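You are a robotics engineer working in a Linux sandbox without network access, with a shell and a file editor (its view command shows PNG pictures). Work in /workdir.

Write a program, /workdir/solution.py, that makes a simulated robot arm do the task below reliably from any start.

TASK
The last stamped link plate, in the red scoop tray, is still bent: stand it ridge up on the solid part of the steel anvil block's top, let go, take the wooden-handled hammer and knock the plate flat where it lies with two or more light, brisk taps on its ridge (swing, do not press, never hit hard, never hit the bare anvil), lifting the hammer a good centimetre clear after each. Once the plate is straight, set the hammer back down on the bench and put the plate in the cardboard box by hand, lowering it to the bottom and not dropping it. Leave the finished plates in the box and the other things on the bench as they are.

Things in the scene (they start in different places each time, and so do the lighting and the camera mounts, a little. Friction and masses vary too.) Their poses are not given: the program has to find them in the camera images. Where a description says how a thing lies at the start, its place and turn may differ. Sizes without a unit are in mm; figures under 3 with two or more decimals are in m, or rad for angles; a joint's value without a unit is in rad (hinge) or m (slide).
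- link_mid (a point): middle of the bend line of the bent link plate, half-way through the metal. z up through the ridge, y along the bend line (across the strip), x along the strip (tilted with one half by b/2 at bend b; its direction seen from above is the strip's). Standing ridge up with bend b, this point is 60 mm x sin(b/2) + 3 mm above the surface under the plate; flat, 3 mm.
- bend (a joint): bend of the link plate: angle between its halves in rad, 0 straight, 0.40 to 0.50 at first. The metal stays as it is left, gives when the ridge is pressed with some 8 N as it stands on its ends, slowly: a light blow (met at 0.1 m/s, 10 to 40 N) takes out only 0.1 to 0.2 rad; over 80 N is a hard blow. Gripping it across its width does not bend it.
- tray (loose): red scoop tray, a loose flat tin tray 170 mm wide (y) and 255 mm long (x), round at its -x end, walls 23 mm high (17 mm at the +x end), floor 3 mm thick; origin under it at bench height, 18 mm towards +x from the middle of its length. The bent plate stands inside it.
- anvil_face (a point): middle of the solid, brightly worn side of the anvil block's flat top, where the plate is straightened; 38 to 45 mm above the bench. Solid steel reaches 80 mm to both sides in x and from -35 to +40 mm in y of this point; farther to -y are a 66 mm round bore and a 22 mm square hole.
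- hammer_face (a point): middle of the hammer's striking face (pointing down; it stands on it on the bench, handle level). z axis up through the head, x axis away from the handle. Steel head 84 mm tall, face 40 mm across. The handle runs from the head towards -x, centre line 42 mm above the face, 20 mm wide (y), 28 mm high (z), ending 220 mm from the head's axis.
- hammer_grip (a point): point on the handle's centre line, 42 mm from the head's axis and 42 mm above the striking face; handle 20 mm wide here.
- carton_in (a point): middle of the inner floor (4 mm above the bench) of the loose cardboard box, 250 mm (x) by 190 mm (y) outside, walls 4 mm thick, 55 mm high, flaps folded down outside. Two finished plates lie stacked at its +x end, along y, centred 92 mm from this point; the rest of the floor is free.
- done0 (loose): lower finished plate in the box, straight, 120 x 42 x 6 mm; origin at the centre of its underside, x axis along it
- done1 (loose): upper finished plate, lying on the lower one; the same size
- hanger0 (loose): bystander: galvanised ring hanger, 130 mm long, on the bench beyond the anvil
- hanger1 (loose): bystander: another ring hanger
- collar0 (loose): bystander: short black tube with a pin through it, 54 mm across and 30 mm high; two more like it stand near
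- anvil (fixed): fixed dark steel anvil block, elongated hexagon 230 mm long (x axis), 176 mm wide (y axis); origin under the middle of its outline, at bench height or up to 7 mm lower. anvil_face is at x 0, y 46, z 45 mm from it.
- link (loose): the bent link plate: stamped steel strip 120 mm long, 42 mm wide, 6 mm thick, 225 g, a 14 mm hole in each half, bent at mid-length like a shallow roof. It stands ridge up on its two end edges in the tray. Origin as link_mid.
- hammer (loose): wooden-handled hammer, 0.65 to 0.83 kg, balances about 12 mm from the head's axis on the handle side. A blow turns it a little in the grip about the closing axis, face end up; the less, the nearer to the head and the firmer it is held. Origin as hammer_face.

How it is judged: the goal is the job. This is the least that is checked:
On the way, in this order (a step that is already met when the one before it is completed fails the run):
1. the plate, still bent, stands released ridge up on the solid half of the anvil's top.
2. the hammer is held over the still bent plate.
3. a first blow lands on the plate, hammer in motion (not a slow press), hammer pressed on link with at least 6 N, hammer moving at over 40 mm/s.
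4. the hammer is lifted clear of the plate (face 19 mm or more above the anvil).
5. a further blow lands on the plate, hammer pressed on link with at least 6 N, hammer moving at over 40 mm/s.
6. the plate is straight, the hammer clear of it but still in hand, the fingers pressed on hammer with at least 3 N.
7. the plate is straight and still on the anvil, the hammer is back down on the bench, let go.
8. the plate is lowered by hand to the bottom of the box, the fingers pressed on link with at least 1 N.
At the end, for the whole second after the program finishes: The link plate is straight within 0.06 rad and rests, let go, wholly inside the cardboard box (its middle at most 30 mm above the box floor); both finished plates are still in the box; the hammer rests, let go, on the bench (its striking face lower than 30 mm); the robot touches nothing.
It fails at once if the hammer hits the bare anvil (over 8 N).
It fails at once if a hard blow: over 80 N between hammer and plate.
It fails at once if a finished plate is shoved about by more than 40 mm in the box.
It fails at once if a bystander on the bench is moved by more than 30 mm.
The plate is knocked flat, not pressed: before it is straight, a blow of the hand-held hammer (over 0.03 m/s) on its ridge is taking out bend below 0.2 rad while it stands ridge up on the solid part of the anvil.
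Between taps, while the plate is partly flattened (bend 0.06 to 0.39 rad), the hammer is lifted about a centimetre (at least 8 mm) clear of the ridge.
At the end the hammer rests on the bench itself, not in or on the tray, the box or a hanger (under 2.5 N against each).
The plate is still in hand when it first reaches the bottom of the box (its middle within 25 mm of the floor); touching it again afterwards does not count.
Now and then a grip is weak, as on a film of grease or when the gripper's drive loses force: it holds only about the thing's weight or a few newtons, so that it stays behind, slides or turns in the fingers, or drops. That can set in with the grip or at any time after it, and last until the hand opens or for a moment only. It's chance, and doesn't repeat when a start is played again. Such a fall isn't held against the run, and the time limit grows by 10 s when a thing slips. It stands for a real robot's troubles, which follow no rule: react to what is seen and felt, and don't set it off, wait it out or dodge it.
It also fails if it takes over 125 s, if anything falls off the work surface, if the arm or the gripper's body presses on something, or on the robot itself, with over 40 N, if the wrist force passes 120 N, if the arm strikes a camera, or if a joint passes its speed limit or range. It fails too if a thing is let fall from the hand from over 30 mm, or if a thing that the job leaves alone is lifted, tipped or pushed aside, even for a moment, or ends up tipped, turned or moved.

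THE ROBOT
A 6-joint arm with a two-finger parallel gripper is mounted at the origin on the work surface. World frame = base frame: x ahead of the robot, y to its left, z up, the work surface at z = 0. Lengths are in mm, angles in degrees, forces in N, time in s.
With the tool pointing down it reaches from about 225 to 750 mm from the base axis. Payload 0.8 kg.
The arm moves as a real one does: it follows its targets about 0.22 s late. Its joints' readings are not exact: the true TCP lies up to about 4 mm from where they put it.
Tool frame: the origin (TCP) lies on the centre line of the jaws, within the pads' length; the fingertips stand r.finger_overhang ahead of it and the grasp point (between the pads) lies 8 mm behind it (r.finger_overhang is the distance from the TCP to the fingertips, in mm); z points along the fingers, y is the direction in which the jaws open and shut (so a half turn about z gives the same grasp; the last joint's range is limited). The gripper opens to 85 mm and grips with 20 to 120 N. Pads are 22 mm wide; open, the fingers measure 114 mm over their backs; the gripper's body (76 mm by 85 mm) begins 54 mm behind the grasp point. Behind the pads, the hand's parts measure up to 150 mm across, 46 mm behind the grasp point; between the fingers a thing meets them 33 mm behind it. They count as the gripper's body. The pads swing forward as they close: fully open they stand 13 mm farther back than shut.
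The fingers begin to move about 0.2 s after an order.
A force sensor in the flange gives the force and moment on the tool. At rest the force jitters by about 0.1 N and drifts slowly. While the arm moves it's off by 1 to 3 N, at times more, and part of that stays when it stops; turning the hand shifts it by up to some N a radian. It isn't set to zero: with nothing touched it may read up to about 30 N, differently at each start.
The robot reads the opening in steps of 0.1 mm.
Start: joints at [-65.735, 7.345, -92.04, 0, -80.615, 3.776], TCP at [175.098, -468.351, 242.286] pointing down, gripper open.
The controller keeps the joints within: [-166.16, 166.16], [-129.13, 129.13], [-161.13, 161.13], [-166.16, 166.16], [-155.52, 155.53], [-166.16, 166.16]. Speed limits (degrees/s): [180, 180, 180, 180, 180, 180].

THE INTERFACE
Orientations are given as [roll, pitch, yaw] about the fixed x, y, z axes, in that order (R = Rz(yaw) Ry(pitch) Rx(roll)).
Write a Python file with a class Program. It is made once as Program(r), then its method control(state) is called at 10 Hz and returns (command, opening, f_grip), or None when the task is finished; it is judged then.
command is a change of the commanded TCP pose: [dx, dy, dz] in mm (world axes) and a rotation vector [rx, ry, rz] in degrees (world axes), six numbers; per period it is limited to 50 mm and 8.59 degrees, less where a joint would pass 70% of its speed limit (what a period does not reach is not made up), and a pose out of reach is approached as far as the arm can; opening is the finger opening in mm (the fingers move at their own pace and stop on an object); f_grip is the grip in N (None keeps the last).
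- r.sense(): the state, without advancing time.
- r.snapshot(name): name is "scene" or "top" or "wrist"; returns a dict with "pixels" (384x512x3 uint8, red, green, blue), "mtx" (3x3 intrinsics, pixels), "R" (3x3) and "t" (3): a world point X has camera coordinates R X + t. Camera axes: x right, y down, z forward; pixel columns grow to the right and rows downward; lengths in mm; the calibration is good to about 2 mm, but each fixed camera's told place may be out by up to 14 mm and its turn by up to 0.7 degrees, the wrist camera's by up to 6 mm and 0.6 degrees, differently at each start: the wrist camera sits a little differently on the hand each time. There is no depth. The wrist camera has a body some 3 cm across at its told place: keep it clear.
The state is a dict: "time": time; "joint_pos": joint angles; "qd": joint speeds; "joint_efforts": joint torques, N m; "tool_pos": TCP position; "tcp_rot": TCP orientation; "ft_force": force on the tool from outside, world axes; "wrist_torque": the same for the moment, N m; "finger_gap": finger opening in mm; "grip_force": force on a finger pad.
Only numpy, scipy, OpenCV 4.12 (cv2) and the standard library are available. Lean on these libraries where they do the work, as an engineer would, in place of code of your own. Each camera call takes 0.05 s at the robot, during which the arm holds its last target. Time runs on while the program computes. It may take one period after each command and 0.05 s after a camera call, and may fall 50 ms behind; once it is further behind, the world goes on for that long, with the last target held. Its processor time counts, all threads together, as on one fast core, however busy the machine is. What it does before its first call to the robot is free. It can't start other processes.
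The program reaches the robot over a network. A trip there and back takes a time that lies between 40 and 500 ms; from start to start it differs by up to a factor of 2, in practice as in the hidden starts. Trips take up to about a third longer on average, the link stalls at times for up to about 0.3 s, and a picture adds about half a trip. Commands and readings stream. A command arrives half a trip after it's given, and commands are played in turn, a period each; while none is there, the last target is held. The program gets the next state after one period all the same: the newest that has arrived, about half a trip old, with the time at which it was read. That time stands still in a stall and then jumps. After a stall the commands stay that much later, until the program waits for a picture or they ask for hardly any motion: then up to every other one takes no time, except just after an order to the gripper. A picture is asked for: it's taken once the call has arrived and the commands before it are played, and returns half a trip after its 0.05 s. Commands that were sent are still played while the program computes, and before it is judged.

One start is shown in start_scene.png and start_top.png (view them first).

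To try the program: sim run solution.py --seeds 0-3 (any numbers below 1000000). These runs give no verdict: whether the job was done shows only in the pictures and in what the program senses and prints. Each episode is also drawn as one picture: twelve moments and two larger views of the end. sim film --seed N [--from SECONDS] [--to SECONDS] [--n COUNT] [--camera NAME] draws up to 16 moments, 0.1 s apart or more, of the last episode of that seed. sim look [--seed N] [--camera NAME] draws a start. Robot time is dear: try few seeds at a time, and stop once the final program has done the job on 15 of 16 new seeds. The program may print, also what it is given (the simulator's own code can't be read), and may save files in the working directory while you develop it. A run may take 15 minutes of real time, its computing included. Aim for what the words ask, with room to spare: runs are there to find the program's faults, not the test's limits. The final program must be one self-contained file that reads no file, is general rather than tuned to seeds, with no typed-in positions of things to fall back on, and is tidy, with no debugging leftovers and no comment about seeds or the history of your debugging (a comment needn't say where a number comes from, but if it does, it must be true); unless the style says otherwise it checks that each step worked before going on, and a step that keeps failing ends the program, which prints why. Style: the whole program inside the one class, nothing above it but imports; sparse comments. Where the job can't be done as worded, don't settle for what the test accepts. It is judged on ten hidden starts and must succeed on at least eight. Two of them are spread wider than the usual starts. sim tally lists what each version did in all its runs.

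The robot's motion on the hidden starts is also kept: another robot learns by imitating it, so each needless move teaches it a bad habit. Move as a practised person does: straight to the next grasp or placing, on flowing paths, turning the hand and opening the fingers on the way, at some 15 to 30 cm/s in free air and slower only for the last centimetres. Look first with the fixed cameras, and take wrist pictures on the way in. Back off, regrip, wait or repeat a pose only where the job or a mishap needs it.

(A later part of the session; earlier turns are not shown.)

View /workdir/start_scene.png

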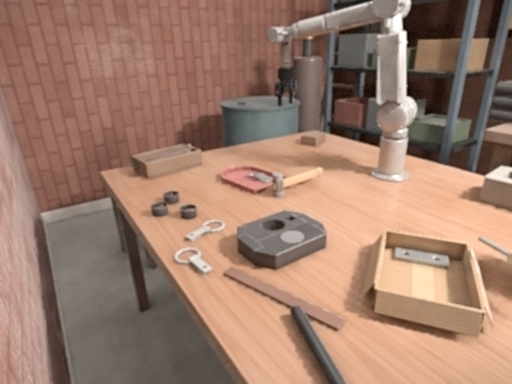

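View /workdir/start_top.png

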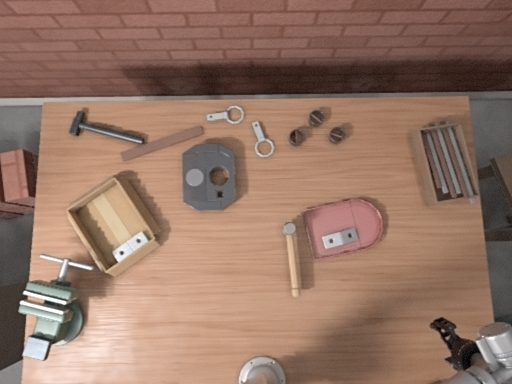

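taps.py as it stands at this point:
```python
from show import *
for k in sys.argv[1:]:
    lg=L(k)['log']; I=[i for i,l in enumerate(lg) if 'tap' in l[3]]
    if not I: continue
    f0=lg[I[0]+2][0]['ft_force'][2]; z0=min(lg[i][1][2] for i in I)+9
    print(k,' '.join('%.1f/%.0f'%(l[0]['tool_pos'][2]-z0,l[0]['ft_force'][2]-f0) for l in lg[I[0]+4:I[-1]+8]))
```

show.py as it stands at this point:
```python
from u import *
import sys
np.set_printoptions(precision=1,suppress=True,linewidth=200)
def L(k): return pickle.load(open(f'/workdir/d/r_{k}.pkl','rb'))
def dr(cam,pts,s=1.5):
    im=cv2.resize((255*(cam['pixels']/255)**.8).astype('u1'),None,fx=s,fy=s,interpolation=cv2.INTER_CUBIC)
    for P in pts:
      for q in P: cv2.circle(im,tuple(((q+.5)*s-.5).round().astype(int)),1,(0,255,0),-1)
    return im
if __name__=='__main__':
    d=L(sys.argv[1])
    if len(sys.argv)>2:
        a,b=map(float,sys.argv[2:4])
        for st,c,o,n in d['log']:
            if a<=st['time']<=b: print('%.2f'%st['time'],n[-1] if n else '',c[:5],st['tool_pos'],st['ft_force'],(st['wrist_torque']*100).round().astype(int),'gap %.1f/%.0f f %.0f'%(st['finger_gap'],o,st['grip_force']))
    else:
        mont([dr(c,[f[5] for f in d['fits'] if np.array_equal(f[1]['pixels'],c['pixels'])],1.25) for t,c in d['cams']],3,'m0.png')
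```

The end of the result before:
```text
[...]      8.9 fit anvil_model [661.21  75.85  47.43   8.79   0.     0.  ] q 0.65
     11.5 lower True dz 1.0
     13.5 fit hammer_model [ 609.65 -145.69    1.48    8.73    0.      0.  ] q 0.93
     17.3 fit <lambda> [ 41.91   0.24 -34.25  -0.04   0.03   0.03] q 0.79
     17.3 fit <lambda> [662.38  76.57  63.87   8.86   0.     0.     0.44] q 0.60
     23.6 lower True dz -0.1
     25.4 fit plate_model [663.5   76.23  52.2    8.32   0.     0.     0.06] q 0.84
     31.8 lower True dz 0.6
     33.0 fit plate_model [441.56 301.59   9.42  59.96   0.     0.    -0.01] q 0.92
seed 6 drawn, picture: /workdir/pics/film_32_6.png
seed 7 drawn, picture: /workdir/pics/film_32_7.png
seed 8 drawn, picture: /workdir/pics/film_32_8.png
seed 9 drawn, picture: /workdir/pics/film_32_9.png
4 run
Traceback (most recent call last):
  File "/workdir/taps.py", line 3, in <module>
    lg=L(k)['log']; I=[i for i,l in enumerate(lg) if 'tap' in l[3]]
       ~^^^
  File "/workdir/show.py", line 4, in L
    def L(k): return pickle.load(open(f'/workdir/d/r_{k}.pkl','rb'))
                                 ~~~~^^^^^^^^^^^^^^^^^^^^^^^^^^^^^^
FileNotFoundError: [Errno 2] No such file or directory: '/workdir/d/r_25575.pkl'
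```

```bash
cd /workdir; sim film --seed 6 --from 22.5 --to 24 --n 16 --camera wrist; python3 taps.py 15082 8343; python3 -c "
from show import *
for k in (15082,8343,27724,20770,12718):
    lg=L(k)['log']; print(np.abs([l[0]['qd'] for l in lg if 'tap' in l[3]]).max(0))
"
```

View /workdir/pics/film_32_7.png

View /workdir/pics/film_32_6.png

```text
picture: /workdir/pics/part_1_6.png
15082 33.5/1 29.9/1 24.6/1 17.1/0 11.7/5 15.3/-1 21.9/-0 28.4/0 24.0/1 13.6/0 6.5/15 5.3/5 8.3/-1 18.1/1 22.5/2 18.0/1 10.3/1 0.6/15 -1.5/29 -1.3/6 1.7/-1 10.8/0 19.6/0 22.4/1 23.6/0
8343 35.6/1 31.4/1 25.7/1 18.0/0 9.5/13 9.3/-0 17.4/-1 25.7/1 28.7/1 22.1/1 13.7/-0 5.7/12 5.1/4 8.2/-2 17.6/0 22.4/1 17.6/1 5.8/0 0.4/14 -1.3/26 -1.1/4 2.3/-2 12.0/0 20.4/0 23.0/0
[30.6  8.6  5.8  0.8 13.8 29.9]
[22.7  7.   9.7  0.8 12.2 21.9]
[28.5  8.9 10.7  0.4 12.3 27.9]
[22.1  6.4  5.8  5.8 10.9 21.4]
[25.5  7.3  8.8  1.  10.8 24.8]
```

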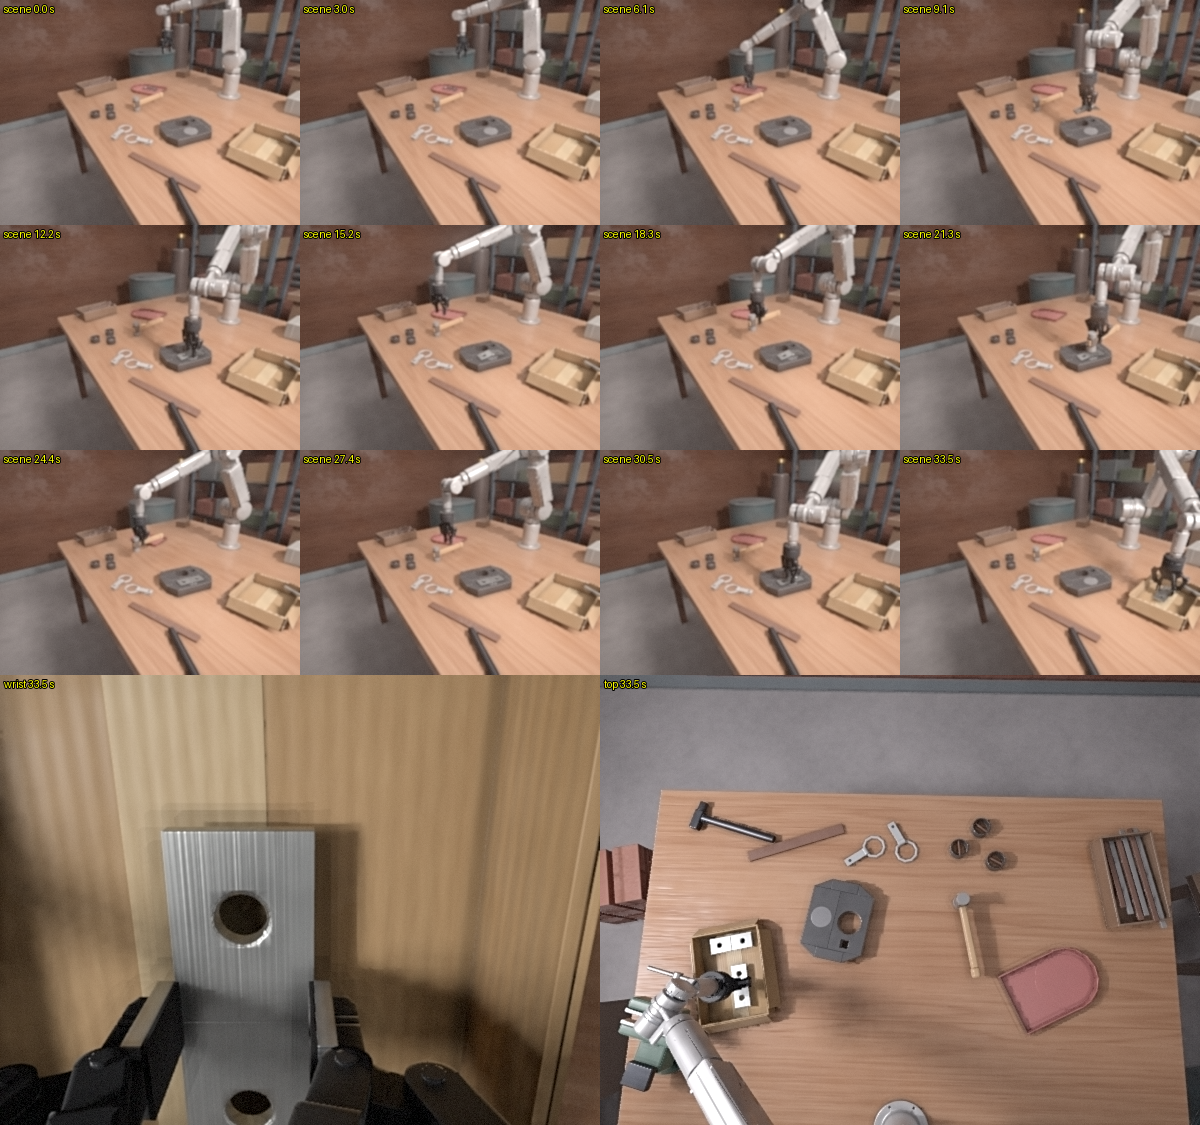

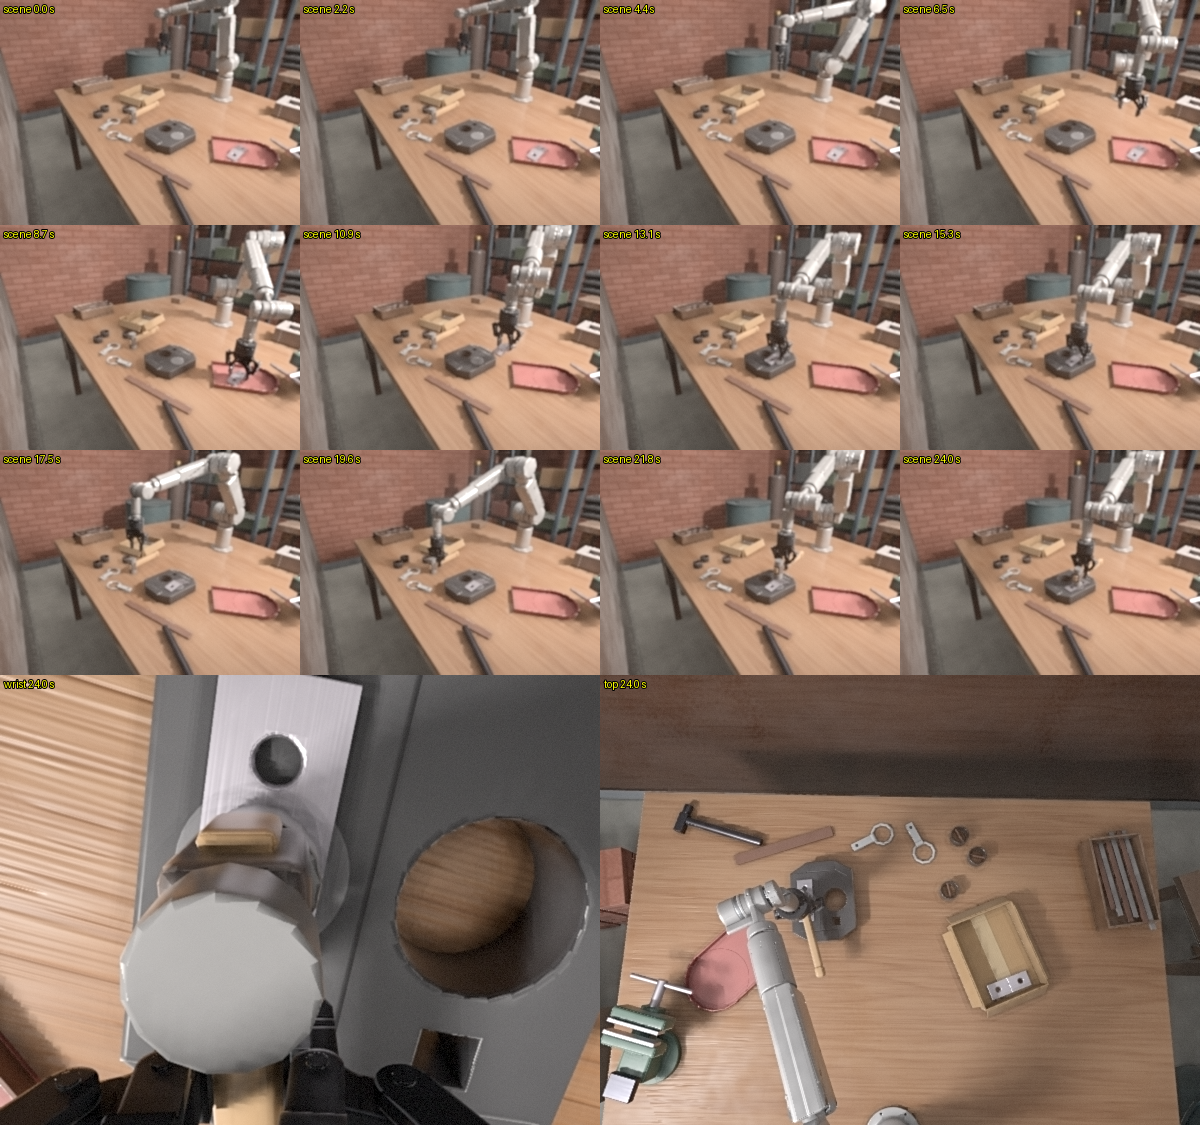

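View /workdir/pics/part_1_6.png

```bash
cd /workdir; python3 -c "
from show import *
for k in (15082,8343):
    lg=L(k)['log']; I=[i for i,l in enumerate(lg) if 'tap' in l[3]]
    for st,c,o,n in lg[I[0]+4:I[-1]+8]: print('%.2f'%st['time'],st['tool_pos'],st['ft_force'],(st['wrist_torque']*100).round(),st['qd'],st['tcp_rot'],st['finger_gap'].__round__(1),round(st['grip_force']))
"
```

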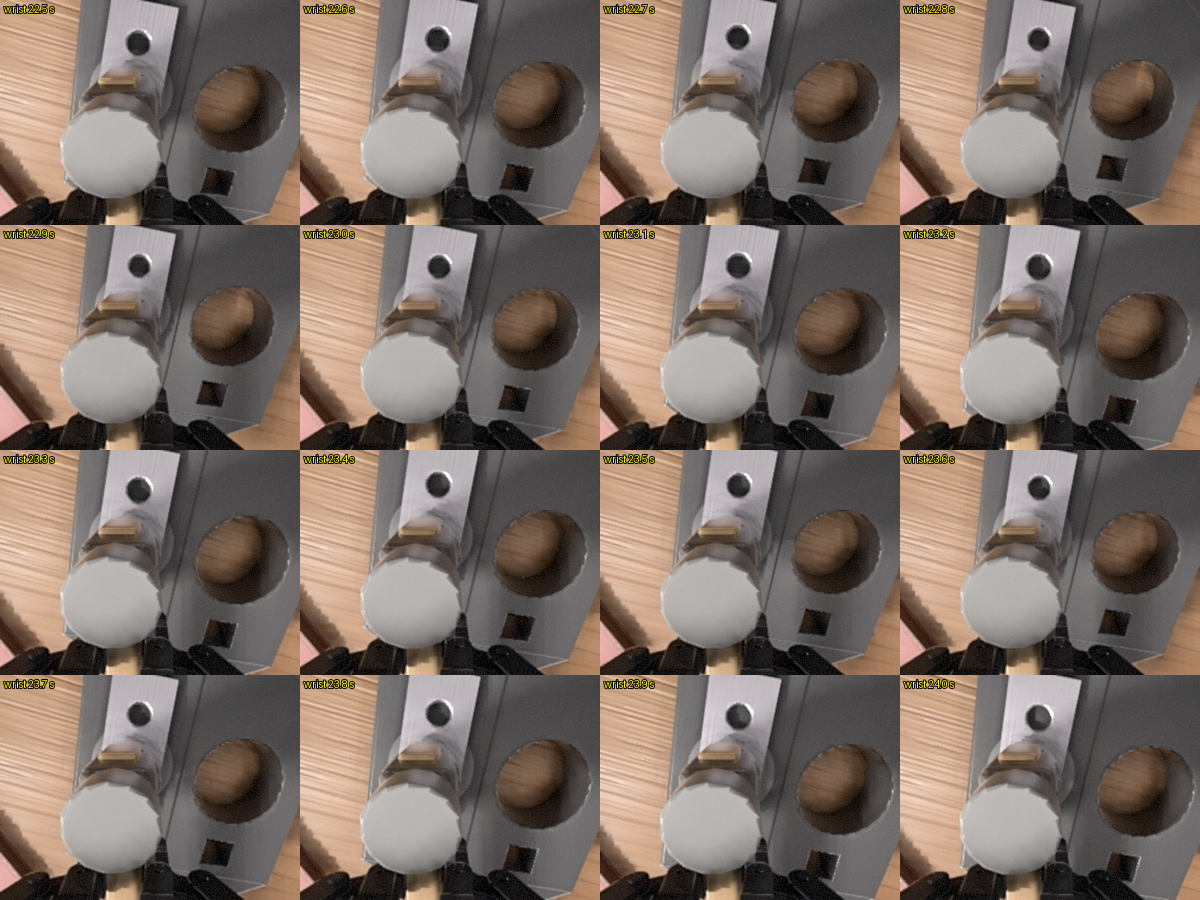

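```text
20.82 [421.2 257.5 116.2] [ 5.1  0.5 -1.5] [ 8. 24. -5.] [ 0.4  2.8 -2.  -0.2  6.7  0.3] [-180.    -0.1    1.6] 18.5 117
20.91 [420.9 257.6 112.5] [ 5.2  0.5 -1.5] [ 5. 29. -5.] [ 0.4  2.3 -2.4  0.1  3.   0.1] [-180.    -0.1    1.6] 18.5 117
21.02 [420.5 257.6 107.3] [ 4.6  0.4 -1. ] [ 4. 28. -5.] [ 0.2  4.7 -3.8 -0.   9.6  0.1] [180.   -0.1   1.7] 18.5 117
21.11 [420.6 257.8  99.8] [ 4.7  0.8 -2.1] [ 7. 26. -5.] [ 0.2  6.8 -4.8 -0.1 10.6 -0.2] [-180.    -0.1    1.7] 18.5 117
21.20 [419.6 257.2  94.3] [3.1 0.6 2.8] [15. 26. -3.] [ 0.2  0.1  0.2 -0.3 -0.2  0.2] [179.9   0.1   1.7] 18.5 118
21.31 [418.9 256.8  98. ] [ 4.4  0.6 -3.2] [ 3. 32. -6.] [ -0.   -5.7   3.5  -0.  -11.1  -0. ] [179.8   0.2   1.7] 18.5 117
21.38 [419.1 256.9 104.6] [ 4.4  0.2 -2.8] [ 2. 30. -6.] [ 0.  -6.8  5.3 -0.1 -9.1  0. ] [179.8   0.1   1.7] 18.5 117
21.52 [420.9 258.2 111.1] [ 4.4  0.1 -2.2] [-1. 36. -7.] [ 0.1  1.3 -0.9 -0.2  3.3 -0.1] [-179.9   -0.2    1.7] 18.5 117
21.61 [421.3 258.5 106.7] [ 4.4  0.4 -1.4] [ 7. 26. -5.] [ 0.   6.  -4.4  0.  10.7  0. ] [-179.9   -0.3    1.7] 18.5 117
21.71 [420.6 258.1  96.3] [ 4.1  0.8 -2. ] [ 5. 29. -6.] [-0.2  8.5 -5.8 -0.  12.   0.1] [-180.    -0.2    1.7] 18.5 117
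21.82 [421.7 258.4  89.2] [ 3.  -0.4 12.1] [-19.  16. -10.] [-0.1  3.4 -1.1  0.   6.4 -0.1] [-180.    -0.3    1.7] 18.5 119
21.92 [421.8 258.5  88. ] [6.2 0.9 2.1] [ 16. -18.  -3.] [ 0.  -1.3 -0.4  0.1 -3.  -0. ] [-180.    -0.3    1.7] 18.5 118
22.01 [418.5 256.6  91. ] [ 4.7  0.1 -3.6] [-2. 40. -6.] [  0.1  -6.2   1.8   0.8 -13.8   0. ] [179.8   0.2   1.7] 18.5 117
22.12 [418.6 256.8 100.8] [ 4.  -0.2 -1.9] [ 3. 29. -5.] [-0.1 -6.3  5.4  0.1 -7.1  0. ] [179.8   0.2   1.7] 18.5 117
22.21 [420.4 258.  105.1] [ 5.2  0.3 -0.6] [10. 19. -5.] [-0.2  0.5 -0.3  0.2  2.1  0. ] [-180.    -0.1    1.7] 18.5 117
22.31 [421.1 258.5 100.6] [ 5.4  0.5 -1.1] [ 7. 24. -5.] [ 0.   6.3 -4.2  0.1 10.9 -0. ] [-179.9   -0.2    1.7] 18.5 117
22.38 [420.7 258.3  93. ] [ 5.2  0.2 -1.7] [ 5. 27. -6.] [ 0.   8.6 -5.6  0.  12.3 -0.2] [-180.    -0.2    1.7] 18.5 117
22.51 [421.3 258.4  83.3] [ 2.7 -0.  13.1] [-22.  24.  -9.] [-0.1  4.  -1.2 -0.2  7.6 -0.1] [-180.    -0.2    1.7] 18.5 119
22.62 [422.5 259.1  81.1] [ 0.6 -1.1 26.4] [-28.  51.  -8.] [-0.1  0.2  0.3 -0.2  1.8 -0. ] [-179.9   -0.4    1.7] 18.5 122
22.71 [422.6 259.2  81.4] [7.1 0.5 3.1] [  4. -19.  -5.] [ 0.  -1.4 -0.6  0.6 -1.6 -0.2] [-179.9   -0.4    1.7] 18.5 118
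22.81 [418.9 257.1  84.4] [ 4.7 -0.8 -3.5] [-4. 39. -7.] [  0.2  -6.5   1.5   0.2 -15.1   0. ] [179.8   0.2   1.7] 18.5 117
22.91 [418.4 256.7  93.4] [ 4.3  0.5 -2.1] [ 1. 30. -6.] [-0.  -7.3  5.5 -0.  -8.6  0. ] [179.8   0.2   1.7] 18.5 117
23.02 [420.1 257.9 102.2] [ 5.   1.4 -2.2] [ 7. 23. -6.] [-0.  -3.7  2.8 -0.2 -5.3 -0.1] [180.   -0.1   1.7] 18.5 117
23.10 [420.1 257.9 105.1] [ 4.9  0.8 -1.8] [ 5. 27. -6.] [ 0.  -1.6  0.8 -0.2 -3.1  0. ] [180.   -0.1   1.7] 18.5 117
23.22 [419.7 257.6 106.3] [ 5.1  0.8 -2.2] [ 4. 28. -6.] [-0.1 -0.4  0.3  0.1 -1.1 -0.8] [180.   -0.    1.7] 18.5 117
18.24 [619.7  68.6 123.2] [ -4.5  -0.  -10.7] [-7.  8.  5.] [ 0.4  1.  -0.1 -0.2  0.2  0.4] [180.   -0.    8.7] 18.5 117
18.37 [621.2  69.4 119.1] [ -4.5   0.2 -10.5] [-7.  4.  5.] [ 0.4  4.  -1.8 -0.1  7.5  0.2] [180.   -0.2   8.7] 18.5 117
18.44 [621.6  69.7 113.3] [ -4.4  -0.1 -10.5] [-7.  6.  5.] [ 0.4  5.4 -4.6  0.   9.1  0.2] [180.   -0.2   8.7] 18.5 117
18.52 [621.3  69.8 105.6] [ -4.3   0.1 -11.2] [-8.  9.  4.] [ 0.3  6.2 -5.7  0.  10.5  0.2] [180.   -0.1   8.7] 18.5 117
18.62 [620.8  69.7  97.1] [-6.1  0.8  1.2] [ 6. -0.  5.] [ 0.1  2.2 -1.1 -0.8  4.1  0. ] [179.9   0.    8.8] 18.5 119
18.73 [621.3  69.8  96.9] [ -3.3   0.3 -11.6] [-6. -4.  6.] [ 0.1 -1.2  0.   0.3 -2.9  1.2] [179.9  -0.1   8.8] 18.5 117
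18.87 [619.3  69.4 105.1] [ -5.1   1.  -12. ] [-10.  15.   5.] [ 0.  -5.5  5.5 -0.1 -9.3 -0.1] [179.9   0.3   8.8] 18.5 117
18.95 [620.8  69.7 113.3] [ -4.    1.  -10.7] [-8.  5.  5.] [ 0.  -4.5  4.7 -0.1 -5.9 -0.1] [179.9   0.    8.8] 18.5 117
19.07 [621.9  69.9 116.4] [ -4.6  -0.4 -10.6] [-9.  9.  6.] [ 0.1  1.3 -1.4  0.1  3.8 -0. ] [179.9  -0.2   8.8] 18.5 117
19.17 [622.2  70.1 109.7] [ -4.8  -0.1 -10.6] [-7.  6.  4.] [ 0.1  5.3 -5.2  0.2 10.1  0. ] [179.9  -0.3   8.8] 18.5 117
19.24 [621.5  70.  101.4] [ -5.1  -0.4 -11.8] [-8.  9.  4.] [ 0.   6.6 -5.9  0.2 10.4  0.1] [180.   -0.1   8.8] 18.5 117
19.36 [621.9  70.1  93.4] [-6.4  0.2  0.4] [-10.  14.   5.] [ 0.   1.6 -0.6  0.   4.2  0.5] [180.   -0.2   8.8] 18.5 119
19.45 [622.   70.1  92.8] [-2.8  0.7 -7.1] [ -3. -39.   4.] [-0.1 -0.5 -0.1  0.2 -1.  -0.1] [180.   -0.2   8.8] 18.5 118
19.55 [618.9  69.7  95.9] [ -5.7   0.1 -13.4] [-10.  21.   4.] [ -0.   -4.4   3.1   0.3 -12.2   0. ] [180.    0.3   8.8] 18.5 117
19.65 [619.5  69.8 105.3] [ -4.7  -0.2 -11.4] [-9.  9.  4.] [ 0.2 -5.2  5.6 -0.2 -5.9  0. ] [180.    0.2   8.8] 18.5 117
19.75 [621.5  70.1 110.1] [ -4.1   0.2 -10.4] [-8.  1.  4.] [-0.   0.8 -0.7  0.1  2.   0. ] [180.   -0.1   8.8] 18.5 117
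19.85 [622.1  70.2 105.2] [ -4.2   0.7 -10.6] [-7.  5.  5.] [ 0.1  4.9 -4.5 -0.   9.6 -0. ] [180.   -0.3   8.8] 18.5 117
19.96 [621.3  70.1  93.5] [ -5.3   0.5 -11.4] [-8. 10.  3.] [ 0.1  6.6 -5.8 -0.1  9.8 -0.1] [180.   -0.1   8.8] 18.5 117
20.06 [622.3  70.2  88. ] [-7.   0.1  2.2] [-8. 22.  5.] [ 0.2  2.4 -1.2 -0.1  6.2  0.1] [180.   -0.2   8.8] 18.5 119
20.13 [623.   70.2  86.3] [-8.7  0.7 14.9] [ 7. 47.  5.] [-0.   0.1 -0.1 -0.6  1.3 -0.6] [179.9  -0.3   8.8] 18.5 121
20.25 [623.1  70.2  86.5] [-2.9  0.4 -7.6] [ -2. -31.   5.] [ 0.  -0.7 -0.5  0.2 -1.   0.5] [179.9  -0.4   8.8] 18.5 118
20.36 [619.   69.7  90. ] [ -5.6   1.  -13.5] [-10.  23.   3.] [ -0.1  -4.8   3.1   0.2 -12.8   0. ] [180.    0.3   8.8] 18.5 117
20.46 [619.6  69.8  99.7] [ -3.8  -0.1 -11. ] [-8.  8.  4.] [-0.1 -5.5  5.5  0.  -6.7  0.1] [180.    0.2   8.8] 18.5 117
20.57 [621.2  70.1 108. ] [ -4.    0.6 -11.1] [-8.  4.  5.] [ 0.  -2.7  2.5  0.1 -4.3 -0. ] [180.   -0.1   8.8] 18.5 117
20.67 [621.   70.  110.6] [ -3.9   0.4 -11.4] [-8.  8.  4.] [ 0.1 -0.8  0.5  0.1 -2.  -0.1] [180.   -0.1   8.8] 18.5 117
```

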